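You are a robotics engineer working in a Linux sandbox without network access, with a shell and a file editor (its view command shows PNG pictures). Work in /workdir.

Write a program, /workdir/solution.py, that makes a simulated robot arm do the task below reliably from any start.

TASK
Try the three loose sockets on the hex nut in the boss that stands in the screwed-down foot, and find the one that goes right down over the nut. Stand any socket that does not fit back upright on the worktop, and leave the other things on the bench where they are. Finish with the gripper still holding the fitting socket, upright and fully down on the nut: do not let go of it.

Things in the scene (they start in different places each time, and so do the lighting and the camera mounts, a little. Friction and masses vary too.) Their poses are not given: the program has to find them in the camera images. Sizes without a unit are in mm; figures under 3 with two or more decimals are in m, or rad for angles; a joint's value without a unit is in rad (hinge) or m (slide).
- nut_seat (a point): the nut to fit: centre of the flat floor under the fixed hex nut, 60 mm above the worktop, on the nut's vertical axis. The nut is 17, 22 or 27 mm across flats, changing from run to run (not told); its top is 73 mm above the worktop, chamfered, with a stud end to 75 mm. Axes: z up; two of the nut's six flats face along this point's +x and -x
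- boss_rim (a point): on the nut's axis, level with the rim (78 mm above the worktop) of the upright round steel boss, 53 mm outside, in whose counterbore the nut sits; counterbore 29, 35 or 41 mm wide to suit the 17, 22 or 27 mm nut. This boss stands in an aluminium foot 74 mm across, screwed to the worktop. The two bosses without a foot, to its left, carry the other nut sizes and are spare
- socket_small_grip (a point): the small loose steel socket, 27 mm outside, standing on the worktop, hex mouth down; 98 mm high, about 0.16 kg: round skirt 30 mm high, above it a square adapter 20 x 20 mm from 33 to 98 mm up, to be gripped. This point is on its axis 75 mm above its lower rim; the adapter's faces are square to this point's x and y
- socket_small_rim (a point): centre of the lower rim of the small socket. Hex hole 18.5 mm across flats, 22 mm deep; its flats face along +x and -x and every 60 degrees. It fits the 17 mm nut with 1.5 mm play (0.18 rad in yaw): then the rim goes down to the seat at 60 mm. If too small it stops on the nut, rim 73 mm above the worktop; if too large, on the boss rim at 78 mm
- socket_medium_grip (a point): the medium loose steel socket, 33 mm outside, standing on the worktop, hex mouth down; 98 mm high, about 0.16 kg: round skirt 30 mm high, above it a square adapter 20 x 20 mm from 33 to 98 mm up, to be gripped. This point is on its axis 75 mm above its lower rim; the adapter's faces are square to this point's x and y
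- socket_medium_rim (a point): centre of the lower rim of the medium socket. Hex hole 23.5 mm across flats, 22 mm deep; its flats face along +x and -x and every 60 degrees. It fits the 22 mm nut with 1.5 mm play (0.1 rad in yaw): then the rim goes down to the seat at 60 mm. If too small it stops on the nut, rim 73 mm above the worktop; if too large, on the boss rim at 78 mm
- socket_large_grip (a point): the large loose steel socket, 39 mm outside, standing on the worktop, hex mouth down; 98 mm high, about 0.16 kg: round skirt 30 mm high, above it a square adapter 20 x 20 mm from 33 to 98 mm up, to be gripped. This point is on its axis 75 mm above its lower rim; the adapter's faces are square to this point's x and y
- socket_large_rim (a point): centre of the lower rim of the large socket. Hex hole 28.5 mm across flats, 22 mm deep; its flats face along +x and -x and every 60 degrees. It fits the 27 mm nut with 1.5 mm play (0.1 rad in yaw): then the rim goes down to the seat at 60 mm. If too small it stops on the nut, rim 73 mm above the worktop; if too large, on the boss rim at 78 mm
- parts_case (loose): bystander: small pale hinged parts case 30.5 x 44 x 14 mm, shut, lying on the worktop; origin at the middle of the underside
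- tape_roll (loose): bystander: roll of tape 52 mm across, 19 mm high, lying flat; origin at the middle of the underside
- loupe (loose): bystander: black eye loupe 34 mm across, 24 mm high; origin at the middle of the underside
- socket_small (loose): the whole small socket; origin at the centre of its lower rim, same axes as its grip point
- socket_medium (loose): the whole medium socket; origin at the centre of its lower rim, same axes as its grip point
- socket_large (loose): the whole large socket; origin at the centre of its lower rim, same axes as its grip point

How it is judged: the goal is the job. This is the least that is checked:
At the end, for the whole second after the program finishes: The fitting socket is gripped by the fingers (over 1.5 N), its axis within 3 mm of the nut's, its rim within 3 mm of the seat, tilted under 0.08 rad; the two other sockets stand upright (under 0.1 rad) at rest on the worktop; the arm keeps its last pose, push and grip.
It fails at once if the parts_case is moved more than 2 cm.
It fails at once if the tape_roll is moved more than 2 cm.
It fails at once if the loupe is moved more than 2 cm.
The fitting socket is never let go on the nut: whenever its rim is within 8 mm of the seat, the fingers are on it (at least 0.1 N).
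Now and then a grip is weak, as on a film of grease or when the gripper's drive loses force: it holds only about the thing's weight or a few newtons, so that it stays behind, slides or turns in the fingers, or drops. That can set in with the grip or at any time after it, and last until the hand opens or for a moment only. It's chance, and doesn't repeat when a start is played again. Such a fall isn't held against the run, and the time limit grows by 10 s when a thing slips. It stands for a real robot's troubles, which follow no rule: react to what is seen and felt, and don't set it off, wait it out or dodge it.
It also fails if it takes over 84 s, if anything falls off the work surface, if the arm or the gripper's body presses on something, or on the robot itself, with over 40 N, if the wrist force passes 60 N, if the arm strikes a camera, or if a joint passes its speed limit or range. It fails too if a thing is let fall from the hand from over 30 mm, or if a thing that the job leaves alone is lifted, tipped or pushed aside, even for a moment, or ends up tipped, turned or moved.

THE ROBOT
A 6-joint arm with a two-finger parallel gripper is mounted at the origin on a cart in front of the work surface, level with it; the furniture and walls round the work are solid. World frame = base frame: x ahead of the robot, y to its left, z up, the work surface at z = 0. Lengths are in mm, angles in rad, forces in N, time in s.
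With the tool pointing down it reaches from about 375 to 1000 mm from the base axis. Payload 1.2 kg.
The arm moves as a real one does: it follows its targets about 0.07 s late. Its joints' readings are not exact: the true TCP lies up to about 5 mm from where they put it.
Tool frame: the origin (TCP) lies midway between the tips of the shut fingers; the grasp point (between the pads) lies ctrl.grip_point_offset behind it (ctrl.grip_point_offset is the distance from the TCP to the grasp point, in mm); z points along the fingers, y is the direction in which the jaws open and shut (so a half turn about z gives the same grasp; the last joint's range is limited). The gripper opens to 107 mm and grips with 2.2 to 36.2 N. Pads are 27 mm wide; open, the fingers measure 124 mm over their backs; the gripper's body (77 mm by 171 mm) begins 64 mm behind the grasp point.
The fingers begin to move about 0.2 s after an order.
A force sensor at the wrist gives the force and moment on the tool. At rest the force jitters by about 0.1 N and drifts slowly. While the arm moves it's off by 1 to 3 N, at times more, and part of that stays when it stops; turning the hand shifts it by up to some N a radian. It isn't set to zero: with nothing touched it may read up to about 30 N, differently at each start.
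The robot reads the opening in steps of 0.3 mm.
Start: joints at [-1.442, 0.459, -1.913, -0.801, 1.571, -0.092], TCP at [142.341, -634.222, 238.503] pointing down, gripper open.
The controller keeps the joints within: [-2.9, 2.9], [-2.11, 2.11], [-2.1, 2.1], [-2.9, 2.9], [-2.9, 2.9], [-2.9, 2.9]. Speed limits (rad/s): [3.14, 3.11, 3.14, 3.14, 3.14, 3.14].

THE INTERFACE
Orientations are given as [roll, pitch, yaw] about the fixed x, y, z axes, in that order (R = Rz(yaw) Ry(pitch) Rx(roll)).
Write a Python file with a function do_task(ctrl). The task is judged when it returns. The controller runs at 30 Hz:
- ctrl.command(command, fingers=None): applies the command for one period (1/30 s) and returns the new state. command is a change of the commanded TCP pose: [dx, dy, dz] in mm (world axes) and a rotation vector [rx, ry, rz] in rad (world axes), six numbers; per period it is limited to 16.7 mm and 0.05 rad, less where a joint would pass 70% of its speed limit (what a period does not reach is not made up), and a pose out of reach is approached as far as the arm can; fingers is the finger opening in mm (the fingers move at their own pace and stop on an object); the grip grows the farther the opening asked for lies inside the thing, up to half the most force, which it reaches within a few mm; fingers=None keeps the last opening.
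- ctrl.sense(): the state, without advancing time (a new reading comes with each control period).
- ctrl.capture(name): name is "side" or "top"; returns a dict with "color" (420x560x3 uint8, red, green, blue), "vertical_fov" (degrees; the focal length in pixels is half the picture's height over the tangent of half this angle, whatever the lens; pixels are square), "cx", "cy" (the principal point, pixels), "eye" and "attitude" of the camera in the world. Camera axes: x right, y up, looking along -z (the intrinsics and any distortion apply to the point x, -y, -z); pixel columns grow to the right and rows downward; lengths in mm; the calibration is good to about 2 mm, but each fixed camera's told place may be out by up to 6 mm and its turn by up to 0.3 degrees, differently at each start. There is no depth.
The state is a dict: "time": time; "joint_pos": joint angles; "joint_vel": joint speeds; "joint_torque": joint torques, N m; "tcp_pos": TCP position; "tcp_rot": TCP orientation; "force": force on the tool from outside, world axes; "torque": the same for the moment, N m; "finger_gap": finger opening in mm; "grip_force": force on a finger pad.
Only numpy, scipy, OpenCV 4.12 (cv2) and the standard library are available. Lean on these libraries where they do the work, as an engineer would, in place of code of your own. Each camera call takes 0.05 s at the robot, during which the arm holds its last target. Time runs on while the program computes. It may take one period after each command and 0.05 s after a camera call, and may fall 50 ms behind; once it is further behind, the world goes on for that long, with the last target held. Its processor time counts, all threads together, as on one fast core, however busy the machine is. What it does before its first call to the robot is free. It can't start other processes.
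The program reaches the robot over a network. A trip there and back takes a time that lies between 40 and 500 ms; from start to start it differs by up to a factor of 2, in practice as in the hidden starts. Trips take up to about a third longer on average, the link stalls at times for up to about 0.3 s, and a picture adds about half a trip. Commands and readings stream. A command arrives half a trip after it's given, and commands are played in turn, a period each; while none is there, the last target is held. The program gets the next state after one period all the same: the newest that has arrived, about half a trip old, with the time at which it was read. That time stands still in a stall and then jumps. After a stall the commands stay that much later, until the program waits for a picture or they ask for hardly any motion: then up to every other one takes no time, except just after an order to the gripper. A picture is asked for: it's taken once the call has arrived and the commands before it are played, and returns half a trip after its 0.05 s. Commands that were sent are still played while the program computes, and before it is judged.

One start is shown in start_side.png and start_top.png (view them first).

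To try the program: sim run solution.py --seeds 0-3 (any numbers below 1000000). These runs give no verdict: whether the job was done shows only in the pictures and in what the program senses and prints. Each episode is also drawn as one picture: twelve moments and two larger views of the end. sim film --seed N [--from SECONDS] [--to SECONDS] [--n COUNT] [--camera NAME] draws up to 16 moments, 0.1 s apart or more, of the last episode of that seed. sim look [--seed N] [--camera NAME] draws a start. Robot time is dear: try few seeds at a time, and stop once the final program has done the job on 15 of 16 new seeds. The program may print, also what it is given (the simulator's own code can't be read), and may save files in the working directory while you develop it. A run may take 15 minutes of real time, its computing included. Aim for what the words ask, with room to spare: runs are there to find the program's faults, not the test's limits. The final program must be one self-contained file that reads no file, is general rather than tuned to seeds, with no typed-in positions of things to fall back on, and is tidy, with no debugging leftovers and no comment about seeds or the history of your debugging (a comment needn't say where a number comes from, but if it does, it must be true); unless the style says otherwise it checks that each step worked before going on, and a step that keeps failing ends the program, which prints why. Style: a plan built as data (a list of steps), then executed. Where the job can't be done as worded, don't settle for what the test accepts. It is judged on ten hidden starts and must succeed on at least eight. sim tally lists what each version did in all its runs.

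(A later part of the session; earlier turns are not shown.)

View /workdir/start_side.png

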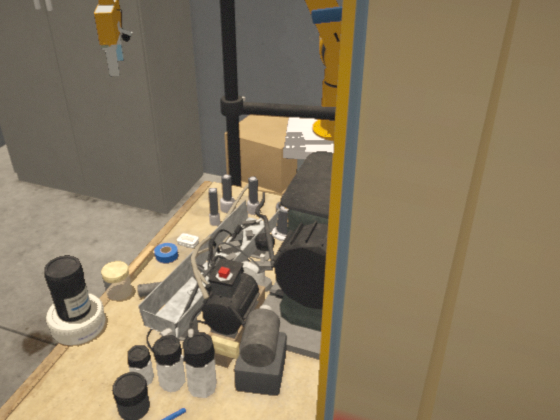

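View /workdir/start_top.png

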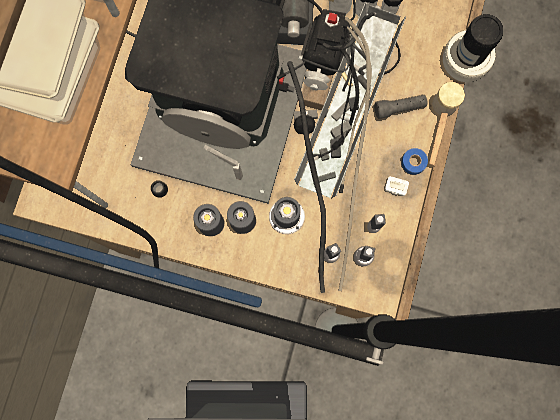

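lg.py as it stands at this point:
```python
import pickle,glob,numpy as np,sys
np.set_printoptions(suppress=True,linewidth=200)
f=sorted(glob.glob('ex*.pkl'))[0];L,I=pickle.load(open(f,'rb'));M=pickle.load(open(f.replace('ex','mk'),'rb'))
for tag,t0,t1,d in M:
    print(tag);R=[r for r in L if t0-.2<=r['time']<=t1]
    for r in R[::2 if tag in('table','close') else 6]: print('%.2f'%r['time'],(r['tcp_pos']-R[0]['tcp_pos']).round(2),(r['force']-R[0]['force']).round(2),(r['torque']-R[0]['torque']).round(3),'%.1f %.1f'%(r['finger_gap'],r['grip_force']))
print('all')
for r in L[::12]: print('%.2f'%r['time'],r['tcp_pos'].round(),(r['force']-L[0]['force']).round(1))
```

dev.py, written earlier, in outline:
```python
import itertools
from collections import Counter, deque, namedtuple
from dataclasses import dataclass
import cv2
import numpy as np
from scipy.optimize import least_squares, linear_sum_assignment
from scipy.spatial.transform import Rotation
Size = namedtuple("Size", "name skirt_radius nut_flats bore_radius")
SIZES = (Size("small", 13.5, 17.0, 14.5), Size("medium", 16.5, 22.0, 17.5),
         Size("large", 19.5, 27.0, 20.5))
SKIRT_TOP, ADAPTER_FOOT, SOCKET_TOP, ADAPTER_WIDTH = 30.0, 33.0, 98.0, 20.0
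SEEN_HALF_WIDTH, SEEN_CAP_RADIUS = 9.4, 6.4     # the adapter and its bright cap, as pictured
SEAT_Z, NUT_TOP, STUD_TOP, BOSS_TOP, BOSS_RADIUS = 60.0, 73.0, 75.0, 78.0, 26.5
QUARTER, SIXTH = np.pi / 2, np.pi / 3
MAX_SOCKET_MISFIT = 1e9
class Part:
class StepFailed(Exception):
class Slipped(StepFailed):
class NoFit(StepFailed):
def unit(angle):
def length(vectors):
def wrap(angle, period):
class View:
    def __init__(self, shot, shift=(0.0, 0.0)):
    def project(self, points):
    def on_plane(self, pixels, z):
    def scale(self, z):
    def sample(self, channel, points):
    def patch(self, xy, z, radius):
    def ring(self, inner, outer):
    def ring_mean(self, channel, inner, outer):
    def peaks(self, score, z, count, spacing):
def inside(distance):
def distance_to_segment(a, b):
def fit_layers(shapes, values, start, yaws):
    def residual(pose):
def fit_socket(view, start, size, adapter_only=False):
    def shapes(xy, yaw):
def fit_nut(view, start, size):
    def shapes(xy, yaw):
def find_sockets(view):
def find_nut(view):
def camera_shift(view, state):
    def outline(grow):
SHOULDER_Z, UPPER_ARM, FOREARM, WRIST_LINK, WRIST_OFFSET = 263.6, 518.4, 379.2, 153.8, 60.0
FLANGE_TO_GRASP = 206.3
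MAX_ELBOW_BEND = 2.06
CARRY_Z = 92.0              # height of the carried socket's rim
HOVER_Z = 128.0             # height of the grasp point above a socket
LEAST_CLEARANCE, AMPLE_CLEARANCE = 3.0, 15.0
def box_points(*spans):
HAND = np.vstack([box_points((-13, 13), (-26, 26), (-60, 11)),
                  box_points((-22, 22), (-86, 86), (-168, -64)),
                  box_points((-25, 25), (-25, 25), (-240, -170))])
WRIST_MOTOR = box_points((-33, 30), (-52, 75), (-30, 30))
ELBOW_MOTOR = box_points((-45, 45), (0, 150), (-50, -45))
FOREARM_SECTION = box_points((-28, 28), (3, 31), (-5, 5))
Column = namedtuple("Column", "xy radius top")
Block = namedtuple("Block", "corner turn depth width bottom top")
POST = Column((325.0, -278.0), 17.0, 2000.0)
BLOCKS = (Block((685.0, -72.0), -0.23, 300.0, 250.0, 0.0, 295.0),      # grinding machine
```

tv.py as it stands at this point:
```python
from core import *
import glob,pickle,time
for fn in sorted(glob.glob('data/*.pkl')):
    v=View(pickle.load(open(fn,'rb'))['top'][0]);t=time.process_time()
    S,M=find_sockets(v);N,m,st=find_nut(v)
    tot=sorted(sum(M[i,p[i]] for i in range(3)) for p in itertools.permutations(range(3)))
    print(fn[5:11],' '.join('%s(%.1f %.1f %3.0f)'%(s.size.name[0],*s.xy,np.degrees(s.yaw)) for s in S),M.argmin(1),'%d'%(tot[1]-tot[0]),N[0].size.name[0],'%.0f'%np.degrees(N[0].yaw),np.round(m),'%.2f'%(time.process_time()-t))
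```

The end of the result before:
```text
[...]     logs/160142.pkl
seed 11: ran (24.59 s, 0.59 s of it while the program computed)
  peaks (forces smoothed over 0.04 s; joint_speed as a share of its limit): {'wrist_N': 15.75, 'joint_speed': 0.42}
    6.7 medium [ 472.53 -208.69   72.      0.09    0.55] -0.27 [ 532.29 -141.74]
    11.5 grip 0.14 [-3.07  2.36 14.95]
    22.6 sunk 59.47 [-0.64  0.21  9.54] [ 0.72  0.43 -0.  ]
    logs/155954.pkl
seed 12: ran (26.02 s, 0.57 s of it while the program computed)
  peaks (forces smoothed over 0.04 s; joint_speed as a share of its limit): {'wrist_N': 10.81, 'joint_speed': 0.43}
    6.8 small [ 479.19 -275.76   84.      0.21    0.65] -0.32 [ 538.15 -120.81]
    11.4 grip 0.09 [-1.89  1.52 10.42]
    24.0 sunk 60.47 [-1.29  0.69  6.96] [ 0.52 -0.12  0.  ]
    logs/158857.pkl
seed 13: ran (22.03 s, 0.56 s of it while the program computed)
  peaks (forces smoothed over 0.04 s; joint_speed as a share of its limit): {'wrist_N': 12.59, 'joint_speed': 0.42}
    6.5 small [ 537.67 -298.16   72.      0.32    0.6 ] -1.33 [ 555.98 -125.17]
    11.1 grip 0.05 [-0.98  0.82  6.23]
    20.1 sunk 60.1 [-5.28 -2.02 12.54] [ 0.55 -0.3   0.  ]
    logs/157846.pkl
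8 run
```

```bash
cd /workdir; cat > lg.py <<'E'
import pickle,sys,numpy as np
from scipy.spatial.transform import Rotation as Rot
np.set_printoptions(suppress=True,linewidth=200,precision=2,floatmode='fixed',sign=' ')
L,I,M=pickle.load(open('logs/%s.pkl'%sys.argv[1],'rb'));t0,t1,st=float(sys.argv[2]),float(sys.argv[3]),int(sys.argv[4])
R=[r for r in L if t0<=r['time']<=t1]
g=lambda r:r['tcp_pos']-11.5*Rot.from_euler('xyz',r['tcp_rot']).apply([0,0,1])
for r in R[::st]: print('%.2f'%r['time'],g(r),'%.3f %.3f'%(r['tcp_rot'][2],r['tcp_rot'][1]),r['force']-R[0]['force'],r['torque']-R[0]['torque'],'%.1f %.1f'%(r['finger_gap'],r['grip_force']))
E
python3 lg.py 157873 15.3 21 3; echo; python3 lg.py 159413 14.8 21 4
```

```text
15.30 [ 545.22 -149.38  154.89] -1.225 0.499 [ 0.00  0.00  0.00] [ 0.00  0.00  0.00] 20.0 18.1
15.41 [ 545.47 -149.51  154.28] -1.225 0.499 [ 0.69  0.31 -0.07] [-0.02 -0.03 -0.03] 20.0 18.1
15.51 [ 545.43 -149.48  153.99] -1.225 0.499 [ 0.47 -0.05 -0.22] [-0.02 -0.02 -0.01] 20.0 18.1
15.60 [ 545.42 -149.49  153.92] -1.225 0.499 [ 0.35  0.08 -0.37] [-0.02 -0.02 -0.01] 20.0 18.1
15.69 [ 545.38 -149.44  153.57] -1.225 0.499 [ 0.30  0.11  0.86] [ 0.04  0.02 -0.01] 20.0 18.1
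15.80 [ 545.52 -149.45  153.10] -1.225 0.499 [-0.17  0.29  3.60] [ 0.29  0.27  0.02] 20.0 18.1
15.91 [ 545.52 -149.47  152.95] -1.225 0.499 [-0.01  0.51  3.95] [ 0.32  0.28  0.03] 20.0 18.1
16.01 [ 545.56 -149.46  152.78] -1.224 0.499 [-0.62  0.35  6.21] [ 0.50  0.45  0.04] 20.0 18.1
16.10 [ 545.10 -149.12  151.81] -1.225 0.501 [-0.19  1.67  0.12] [ 0.31 -0.11 -0.08] 20.0 18.1
16.21 [ 544.90 -148.98  150.99] -1.225 0.502 [ 1.05  1.29  0.47] [ 0.39 -0.19 -0.12] 20.0 18.1
16.30 [ 544.91 -148.98  150.94] -1.225 0.501 [ 0.65  1.44  0.27] [ 0.41 -0.13 -0.09] 20.0 18.1
16.39 [ 545.03 -149.04  150.69] -1.225 0.501 [ 0.59  1.53  0.47] [ 0.49 -0.08 -0.09] 20.0 18.1
16.51 [ 545.04 -149.03  149.54] -1.225 0.501 [ 0.82  2.35  0.24] [ 0.53 -0.13 -0.12] 20.0 18.1
16.61 [ 545.03 -149.03  149.21] -1.225 0.501 [ 0.76  2.18  0.03] [ 0.58 -0.13 -0.12] 20.0 18.1
16.71 [ 545.05 -149.04  149.18] -1.225 0.501 [ 0.81  2.37  0.32] [ 0.64 -0.08 -0.13] 20.0 18.1
16.82 [ 545.18 -149.08  148.65] -1.224 0.500 [ 0.90  2.78  0.17] [ 0.69 -0.12 -0.13] 20.0 18.1
16.89 [ 545.20 -149.06  147.93] -1.224 0.500 [ 1.08  2.98  0.55] [ 0.68 -0.16 -0.13] 20.0 18.1
17.01 [ 545.19 -149.05  147.61] -1.225 0.500 [ 0.78  2.67  0.40] [ 0.73 -0.14 -0.15] 20.0 18.1
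17.05 [ 545.21 -149.07  147.61] -1.225 0.500 [ 0.59  2.93  0.59] [ 0.76 -0.11 -0.12] 20.0 18.1
17.21 [ 545.43 -149.13  146.87] -1.224 0.500 [-0.66  3.14  5.67] [ 1.28  0.24 -0.06] 20.0 18.1
17.29 [ 545.48 -149.11  146.80] -1.224 0.500 [-0.99  3.44  6.14] [ 1.37  0.35 -0.03] 20.0 18.1
17.40 [ 545.53 -149.15  146.79] -1.224 0.499 [-1.00  3.35  7.07] [ 1.44  0.46  0.01] 20.0 18.1
17.51 [ 545.57 -149.21  146.74] -1.224 0.499 [-1.22  2.65  8.96] [ 1.46  0.65  0.08] 20.0 18.1
17.57 [ 545.81 -149.44  146.52] -1.224 0.498 [-0.71  1.68  8.06] [ 1.30  0.50  0.05] 20.0 18.1
17.71 [ 545.53 -149.06  145.42] -1.224 0.499 [ 2.94  3.00 -0.23] [ 0.71 -0.64 -0.33] 20.0 18.1
17.80 [ 545.55 -148.79  145.19] -1.238 0.499 [ 2.48  1.59  0.16] [ 0.47 -0.44 -0.18] 20.0 18.1
17.90 [ 545.04 -148.67  144.67] -1.250 0.500 [ 4.18  1.66  0.23] [ 0.63 -1.00 -0.41] 20.0 18.1
18.00 [ 545.61 -148.99  144.76] -1.227 0.499 [ 1.94  2.49  0.30] [ 0.68 -0.48 -0.24] 20.0 18.1
18.08 [ 545.60 -149.01  144.01] -1.225 0.499 [ 2.42  2.58  0.15] [ 0.71 -0.58 -0.30] 20.0 18.1
18.21 [ 545.69 -149.07  143.39] -1.225 0.499 [ 2.31  3.13  0.42] [ 0.80 -0.51 -0.31] 20.0 18.1
18.28 [ 545.70 -149.07  143.35] -1.224 0.499 [ 2.44  3.22  0.33] [ 0.82 -0.55 -0.31] 20.0 18.1
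18.40 [ 545.75 -149.09  142.93] -1.224 0.499 [ 1.82  3.33  1.01] [ 0.89 -0.32 -0.26] 20.0 18.1
18.51 [ 545.78 -149.08  142.10] -1.224 0.499 [ 1.53  3.44  0.81] [ 0.83 -0.33 -0.25] 20.0 18.1
18.57 [ 545.77 -149.06  141.80] -1.224 0.499 [ 1.66  3.07  0.45] [ 0.79 -0.35 -0.23] 20.0 18.1
18.70 [ 545.80 -149.03  141.60] -1.224 0.498 [ 1.34  2.80  0.74] [ 0.75 -0.24 -0.22] 20.0 18.1
18.79 [ 545.78 -149.00  140.90] -1.224 0.498 [ 1.07  2.69  0.98] [ 0.69 -0.25 -0.20] 20.0 18.1
18.91 [ 545.80 -148.99  140.23] -1.224 0.499 [ 1.16  2.26  0.23] [ 0.64 -0.26 -0.17] 20.0 18.1
18.99 [ 545.81 -148.95  140.09] -1.224 0.498 [ 0.95  2.14  0.37] [ 0.58 -0.21 -0.14] 20.0 18.1
19.11 [ 545.81 -148.94  139.54] -1.224 0.498 [ 0.77  1.57  0.56] [ 0.51 -0.15 -0.13] 20.0 18.1
19.21 [ 545.81 -148.92  138.72] -1.224 0.498 [ 0.73  1.93  0.05] [ 0.46 -0.18 -0.15] 20.0 18.1
19.29 [ 545.83 -148.89  138.47] -1.224 0.498 [ 0.99  1.94  0.22] [ 0.43 -0.17 -0.13] 20.0 18.1
19.41 [ 545.84 -148.88  138.19] -1.224 0.498 [ 0.80  1.61  0.70] [ 0.39 -0.08 -0.10] 20.0 18.1
19.51 [ 545.84 -148.87  137.43] -1.224 0.498 [ 0.44  1.35  0.14] [ 0.34 -0.11 -0.09] 20.0 18.1
19.61 [ 545.85 -148.85  136.87] -1.224 0.498 [ 0.91  0.68  0.13] [ 0.25 -0.10 -0.08] 20.0 18.1
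19.71 [ 545.87 -148.84  136.74] -1.224 0.498 [ 0.58  0.84  0.21] [ 0.26 -0.04 -0.05] 20.0 18.1
19.80 [ 545.87 -148.85  136.23] -1.224 0.498 [ 0.76  0.76 -0.10] [ 0.22 -0.01 -0.04] 20.0 18.1
19.90 [ 546.10 -148.81  135.89] -1.224 0.498 [-1.65  0.53  6.49] [ 0.75  0.58  0.14] 20.0 18.1
20.02 [ 546.18 -148.83  135.90] -1.224 0.498 [-2.01  0.91  7.67] [ 0.86  0.67  0.16] 20.0 18.1
20.09 [ 546.36 -148.81  135.85] -1.224 0.498 [-2.93  1.02 10.64] [ 1.22  0.95  0.23] 20.0 18.1
20.15 [ 546.60 -148.80  135.84] -1.224 0.498 [-4.13  1.62 14.94] [ 1.62  1.37  0.32] 20.0 18.1
20.15 [ 546.60 -148.80  135.84] -1.224 0.498 [-4.13  1.62 14.94] [ 1.62  1.37  0.32] 20.0 18.1
20.40 [ 546.62 -148.81  135.82] -1.224 0.498 [-4.88  1.30 15.65] [ 1.68  1.51  0.37] 20.0 18.1
20.51 [ 546.59 -148.80  135.81] -1.224 0.498 [-4.90  1.30 15.75] [ 1.70  1.52  0.38] 20.0 18.1

14.82 [ 549.00 -123.65  155.08] -1.292 0.649 [ 0.00  0.00  0.00] [ 0.00  0.00  0.00] 20.2 17.9
14.95 [ 549.14 -123.42  155.16] -1.292 0.649 [ 0.16  0.08 -0.07] [ 0.01  0.01  0.01] 20.2 17.9
15.10 [ 549.42 -123.50  154.38] -1.291 0.649 [ 0.13  0.42  0.24] [ 0.00  0.01 -0.01] 20.2 17.9
15.22 [ 549.41 -123.51  154.16] -1.291 0.649 [ 0.36  0.27  0.09] [ 0.01  0.01 -0.01] 20.2 17.9
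15.36 [ 549.34 -123.47  153.18] -1.291 0.649 [ 0.20  0.19  0.23] [ 0.00  0.01  0.01] 20.2 17.9
15.50 [ 549.25 -123.41  152.58] -1.291 0.650 [-0.04  0.43  0.20] [ 0.02  0.01  0.01] 20.2 17.9
15.62 [ 549.20 -123.39  151.68] -1.291 0.650 [ 0.00 -0.07  0.01] [ 0.00  0.01  0.01] 20.2 17.9
15.74 [ 549.15 -123.37  151.06] -1.292 0.650 [ 0.05  0.18  0.05] [ 0.02  0.00  0.01] 20.2 17.9
15.90 [ 549.30 -123.40  150.14] -1.291 0.650 [-0.43  0.32  2.38] [ 0.21  0.15  0.06] 20.2 18.0
16.02 [ 549.51 -123.46  149.86] -1.291 0.649 [-1.22 -0.17  4.93] [ 0.42  0.32  0.14] 20.2 18.0
16.16 [ 549.74 -123.60  149.45] -1.290 0.649 [-2.18 -0.91  8.65] [ 0.73  0.62  0.27] 20.2 18.0
16.29 [ 549.82 -123.64  149.32] -1.290 0.649 [-2.05 -0.99  8.94] [ 0.79  0.67  0.28] 20.2 18.0
16.43 [ 548.88 -123.46  147.78] -1.292 0.649 [ 0.07 -1.66  0.45] [-0.32  0.07  0.10] 20.2 17.9
16.56 [ 548.86 -123.45  147.27] -1.292 0.650 [-0.50 -1.45  0.83] [-0.34  0.16  0.14] 20.2 17.9
16.69 [ 549.03 -123.51  146.05] -1.292 0.649 [ 0.14 -1.35  0.54] [-0.38  0.11  0.13] 20.2 17.9
16.82 [ 548.98 -123.47  145.42] -1.292 0.650 [-0.36 -1.85  0.64] [-0.42  0.16  0.18] 20.2 17.9
16.97 [ 549.12 -123.48  144.32] -1.291 0.649 [-0.60 -2.15  0.51] [-0.47  0.14  0.16] 20.2 17.9
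17.09 [ 549.09 -123.48  143.74] -1.292 0.649 [-0.67 -2.70  1.11] [-0.48  0.23  0.20] 20.2 17.9
17.23 [ 549.43 -123.51  143.26] -1.291 0.649 [-2.42 -2.77  8.39] [ 0.10  0.84  0.38] 20.0 18.0
17.36 [ 549.58 -123.61  143.15] -1.291 0.649 [-2.73 -2.56  8.86] [ 0.26  0.94  0.40] 20.0 18.0
17.49 [ 549.80 -123.68  142.95] -1.291 0.649 [-2.22 -2.74  9.54] [ 0.36  0.95  0.36] 20.0 18.1
17.63 [ 549.84 -123.72  142.95] -1.291 0.649 [-2.39 -2.45 10.00] [ 0.41  0.94  0.36] 20.0 18.1
17.75 [ 549.90 -123.73  142.92] -1.290 0.649 [-2.19 -2.17 10.76] [ 0.52  0.97  0.34] 20.0 18.1
17.88 [ 549.92 -123.75  142.94] -1.290 0.649 [-2.35 -2.10 10.29] [ 0.53  0.96  0.35] 20.0 18.1
18.03 [ 550.15 -123.69  142.76] -1.308 0.649 [-1.89 -2.69 13.08] [ 0.65  1.07  0.40] 20.0 18.1
18.16 [ 550.08 -123.84  142.73] -1.339 0.649 [-2.40 -2.26 11.33] [ 0.54  0.96  0.38] 20.0 18.1
18.29 [ 550.06 -123.89  142.58] -1.372 0.649 [-2.62 -2.82 11.31] [ 0.61  0.95  0.40] 20.0 18.1
18.43 [ 549.96 -123.95  142.47] -1.406 0.649 [-2.59 -2.98 11.87] [ 0.53  1.00  0.43] 20.0 18.1
18.56 [ 549.79 -124.01  142.29] -1.436 0.650 [-3.27 -3.16 13.11] [ 0.64  1.05  0.44] 20.0 18.1
18.69 [ 549.37 -124.04  142.37] -1.417 0.650 [-1.21 -1.27  6.96] [ 0.33  0.53  0.14] 20.0 18.1
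18.82 [ 548.76 -123.97  141.28] -1.384 0.650 [ 1.03 -1.83  1.59] [-0.51 -0.01  0.03] 20.0 18.1
18.96 [ 549.43 -123.99  140.72] -1.395 0.648 [-2.19 -3.41  1.19] [-0.60  0.59  0.35] 20.0 18.1
19.09 [ 549.02 -124.01  139.59] -1.408 0.650 [-0.55 -2.82  0.45] [-0.58  0.34  0.22] 20.0 18.1
19.23 [ 549.08 -124.02  138.78] -1.408 0.649 [-1.73 -3.01  1.08] [-0.59  0.50  0.30] 20.0 18.1
19.37 [ 549.07 -124.08  137.81] -1.408 0.650 [-1.72 -2.62  1.02] [-0.56  0.52  0.30] 20.0 18.1
19.48 [ 549.07 -124.14  137.19] -1.408 0.650 [-2.30 -2.68  0.82] [-0.53  0.55  0.34] 20.0 18.1
19.62 [ 549.06 -124.19  136.15] -1.409 0.650 [-2.37 -2.34  1.00] [-0.49  0.55  0.33] 20.0 18.1
19.76 [ 549.07 -124.26  135.44] -1.409 0.650 [-2.32 -2.30  1.29] [-0.41  0.60  0.33] 20.0 18.1
19.89 [ 549.04 -124.29  134.45] -1.409 0.650 [-1.88 -1.62  1.12] [-0.38  0.58  0.32] 20.0 18.1
20.02 [ 549.05 -124.32  133.75] -1.408 0.650 [-2.56 -1.84  1.14] [-0.33  0.57  0.32] 20.0 18.1
20.16 [ 549.02 -124.36  132.88] -1.408 0.650 [-1.91 -1.29  1.60] [-0.29  0.54  0.31] 20.0 18.1
20.30 [ 549.14 -124.49  132.37] -1.408 0.650 [-5.22 -1.94  9.05] [ 0.53  1.28  0.68] 20.0 18.1
20.43 [ 549.18 -124.60  132.32] -1.408 0.650 [-6.75 -2.02 12.37] [ 1.00  1.67  0.87] 20.0 18.1
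20.56 [ 549.21 -124.68  132.31] -1.408 0.650 [-7.75 -1.82 14.71] [ 1.26  1.84  0.95] 20.0 18.1
20.69 [ 549.19 -124.68  132.32] -1.408 0.650 [-7.40 -1.61 15.00] [ 1.31  1.80  0.91] 20.0 18.1
20.82 [ 549.16 -124.68  132.29] -1.408 0.650 [-7.22 -1.48 14.98] [ 1.33  1.77  0.93] 20.0 18.1
20.95 [ 549.16 -124.70  132.28] -1.408 0.650 [-7.20 -1.62 15.07] [ 1.34  1.79  0.91] 20.0 18.1
```

```bash
cd /workdir; python3 lg.py 157873 10.8 15.3 4; cat > ny.py <<'E'
from dev import *
import glob,pickle
R=[];ims=[]
for fn in sorted(glob.glob('data/*.pkl')):
    v=View(pickle.load(open(fn,'rb'))['top'][0]);n=find_nut(v)[0];g=v.image.mean(2)
    a=np.radians(np.arange(100,260,.5));P=np.array([np.c_[n.xy+r*unit(a),np.full(len(a),10)] for r in (30.5,31.5,32.5)]);p=v.sample(g,P).mean(0)
    k=np.arange(0,len(a)-180);s=np.degrees(a[k[np.argmin(p[k]+p[k+180])]])-135
    a=np.radians(np.arange(0,360,2));out=[]
    for f in (.46,.5,.54,.58):
        p=v.sample(g,np.c_[n.xy+f*n.size.nut_flats*unit(a),np.full(len(a),71)][None])[0];z=(p*np.exp(6j*a)).mean();out.append('%4.0f(%2d)'%(np.degrees(np.angle(-z))/6,abs(z)))
    R.append((s,fn[5:11],n.size.name,'%.0f'%np.degrees(n.yaw),*out))
    G=np.stack(np.meshgrid(np.arange(24,-24,-.2),np.arange(24,-24,-.2),[72],indexing='ij'),-1)[:,:,0]+[*n.xy,0]
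    im=cv2.remap(v.image,v.project(G).astype(np.float32),None,cv2.INTER_CUBIC).clip(0,255)
    for q in unit(n.yaw+np.pi/6+SIXTH*np.arange(6))*n.size.nut_flats*.577: cv2.circle(im,(int(120-q[1]*5),int(120-q[0]*5)),2,(255,0,0),-1)
    cv2.putText(im,fn[5:11],(3,14),0,.5,(255,255,0));ims.append(im)
for r in sorted(R): print('%.0f'%r[0],*r[1:])
cv2.imwrite('o.png',np.vstack([np.hstack(ims[i:i+6]) for i in range(0,24,6)])[...,::-1].astype(np.uint8))
E
python3 ny.py
```

View /workdir/o.png

```text
10.81 [ 523.64 -305.30   72.31] -0.424 0.500 [ 0.00  0.00  0.00] [ 0.00  0.00  0.00] 20.0 18.0
10.98 [ 523.67 -305.29   72.30] -0.423 0.500 [-0.68  0.12  2.02] [ 0.06  0.24  0.03] 20.0 18.0
11.11 [ 523.79 -305.36   72.25] -0.423 0.500 [-2.35  1.39 10.34] [ 0.64  1.30 -0.01] 20.0 18.0
11.24 [ 523.82 -305.35   72.28] -0.423 0.500 [-2.54  1.36  9.99] [ 0.64  1.31 -0.01] 20.0 18.0
11.38 [ 523.81 -305.37   72.26] -0.423 0.500 [-2.38  1.19 10.12] [ 0.64  1.30 -0.00] 20.0 18.0
11.50 [ 523.80 -305.36   72.24] -0.423 0.500 [-2.53  1.30  9.80] [ 0.64  1.30 -0.01] 20.0 18.0
11.62 [ 523.82 -305.37   72.27] -0.423 0.500 [-2.44  1.28 10.04] [ 0.64  1.30  0.01] 20.0 18.0
11.76 [ 523.82 -305.36   72.26] -0.423 0.500 [-2.43  1.58 10.08] [ 0.64  1.30  0.01] 20.0 18.0
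11.91 [ 522.08 -304.09   76.33] -0.423 0.507 [ 1.07 -0.68 -5.52] [-0.24 -0.48  0.01] 20.0 18.0
12.05 [ 522.60 -304.43  102.72] -0.423 0.506 [-0.36 -1.08 -4.55] [-0.24 -0.44  0.03] 20.0 18.0
12.17 [ 523.51 -305.06  131.34] -0.423 0.501 [ 1.47  0.47 -2.98] [-0.22 -0.42  0.04] 20.0 18.0
12.22 [ 523.87 -305.22  144.30] -0.423 0.498 [ 0.89  0.43 -2.98] [-0.19 -0.37  0.01] 20.0 16.9
12.41 [ 524.43 -305.62  166.01] -0.424 0.494 [ 0.51 -0.26 -2.75] [-0.21 -0.38  0.02] 20.0 18.1
12.57 [ 524.01 -304.40  164.32] -0.430 0.499 [ 0.78 -1.34 -4.11] [-0.31 -0.43  0.08] 20.0 18.1
12.68 [ 524.90 -294.49  162.65] -0.484 0.502 [-1.04 -1.47 -3.93] [-0.32 -0.42  0.09] 20.0 18.1
12.83 [ 527.87 -270.56  162.56] -0.602 0.503 [-0.72  0.35 -4.70] [-0.23 -0.41  0.04] 20.0 18.1
12.97 [ 529.54 -258.24  163.39] -0.660 0.502 [ 1.24  0.02 -4.28] [-0.25 -0.37  0.09] 20.0 18.1
13.10 [ 531.16 -251.91  163.31] -0.703 0.500 [ 1.43 -1.19 -3.55] [-0.37 -0.35  0.15] 20.0 18.1
13.25 [ 534.21 -228.57  162.99] -0.825 0.501 [ 1.39 -1.09 -7.21] [-0.37 -0.34  0.17] 20.0 18.1
13.38 [ 538.13 -199.77  163.31] -0.972 0.500 [ 1.94 -0.97 -4.28] [-0.34 -0.30  0.22] 20.0 18.1
13.49 [ 541.07 -176.80  163.58] -1.087 0.500 [ 2.24  1.83 -4.45] [-0.32 -0.24  0.26] 20.0 18.1
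13.64 [ 543.77 -154.45  163.77] -1.197 0.500 [ 3.82  1.04 -4.64] [-0.29 -0.20  0.33] 20.0 18.1
13.76 [ 544.54 -149.23  163.72] -1.223 0.500 [ 3.12  0.43 -4.08] [-0.35 -0.19  0.35] 20.0 18.1
13.88 [ 545.80 -149.68  161.34] -1.223 0.496 [ 3.31 -0.65 -3.42] [-0.36 -0.20  0.35] 20.0 18.1
14.04 [ 544.75 -149.30  154.00] -1.226 0.500 [ 3.00 -0.32 -4.65] [-0.40 -0.18  0.36] 20.0 18.1
14.18 [ 544.86 -149.37  153.83] -1.225 0.500 [ 3.13  0.34 -4.08] [-0.38 -0.20  0.36] 20.0 18.1
14.30 [ 544.97 -149.44  154.28] -1.225 0.499 [ 2.95  0.20 -4.08] [-0.37 -0.19  0.35] 20.0 18.1
14.42 [ 545.01 -149.46  154.61] -1.225 0.499 [ 2.92  0.49 -4.28] [-0.38 -0.18  0.37] 20.0 18.1
14.57 [ 545.05 -149.50  154.78] -1.225 0.499 [ 3.14  0.29 -4.05] [-0.37 -0.19  0.36] 20.0 18.1
14.59 [ 545.06 -149.48  154.79] -1.225 0.499 [ 3.17  0.41 -4.01] [-0.37 -0.19  0.35] 20.0 18.1
14.81 [ 545.06 -149.48  154.84] -1.225 0.499 [ 3.10  0.19 -4.06] [-0.38 -0.19  0.35] 20.0 18.1
14.97 [ 545.07 -149.50  154.85] -1.225 0.499 [ 3.06  0.41 -3.96] [-0.36 -0.18  0.35] 20.0 18.1
15.10 [ 545.08 -149.51  154.85] -1.225 0.499 [ 3.05  0.38 -3.98] [-0.37 -0.18  0.35] 20.0 18.1
15.24 [ 545.16 -149.41  154.90] -1.225 0.499 [ 3.10  0.34 -3.96] [-0.36 -0.19  0.35] 20.0 18.1
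-20 p00.pk medium -21  -19( 6)  -21(17)  -21(22)  -21(13)
-20 q15472 medium -17  -11( 8)  -15(18)  -17(21)  -17(13)
-19 q15595 medium -16  -18(11)  -18(23)  -17(24)  -17(13)
-18 p04.pk small -19  -18(10)  -18(14)  -18(14)  -18(10)
-18 q15675 medium -20  -20(13)  -19(23)  -19(22)  -19(12)
-18 q15841 small -17  -18(14)  -19(19)  -20(19)  -20(14)
-18 q15969 medium -18  -19(11)  -17(20)  -17(21)  -18(14)
-18 q16081 large -18  -22( 7)  -19(18)  -18(21)  -18(10)
-17 p01.pk large -17  -19( 5)  -18(20)  -18(26)  -16(14)
-17 q16014 large -16  -19( 6)  -18(16)  -16(19)  -15(11)
-16 q15885 small -18  -16( 6)  -17(13)  -17(15)  -15(12)
-14 q15788 large -13  -13( 9)  -15(23)  -16(29)  -15(20)
-14 p06.pk large -14  -14( 6)  -14(17)  -14(21)  -13( 8)
-14 q15784 small -16  -16(11)  -16(13)  -14(10)  -13( 6)
-13 p05.pk medium -12  -13( 7)  -12(19)  -12(24)  -11(15)
-11 p07.pk large -10  -14( 7)  -11(18)  -10(19)  -10(10)
-11 q15835 small -15  -15(11)  -14(19)  -14(21)  -13(17)
-11 q15863 medium -11  -12(12)  -11(19)  -11(19)  -11(10)
-7 q16229 large -6   -6( 5)   -6(19)   -6(28)   -7(17)
-4 q16143 medium -2   -7( 8)   -5(19)   -4(25)   -3(18)
-3 p03.pk large -5   -4( 8)   -4(23)   -5(26)   -6(12)
0 q15859 large -1   -6( 3)   -3(18)   -2(26)   -1(12)
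2 q15556 large 2    3( 7)    2(18)    2(22)    3(10)
3 p02.pk small 4    9( 6)    5(11)    3(13)    2(11)
```

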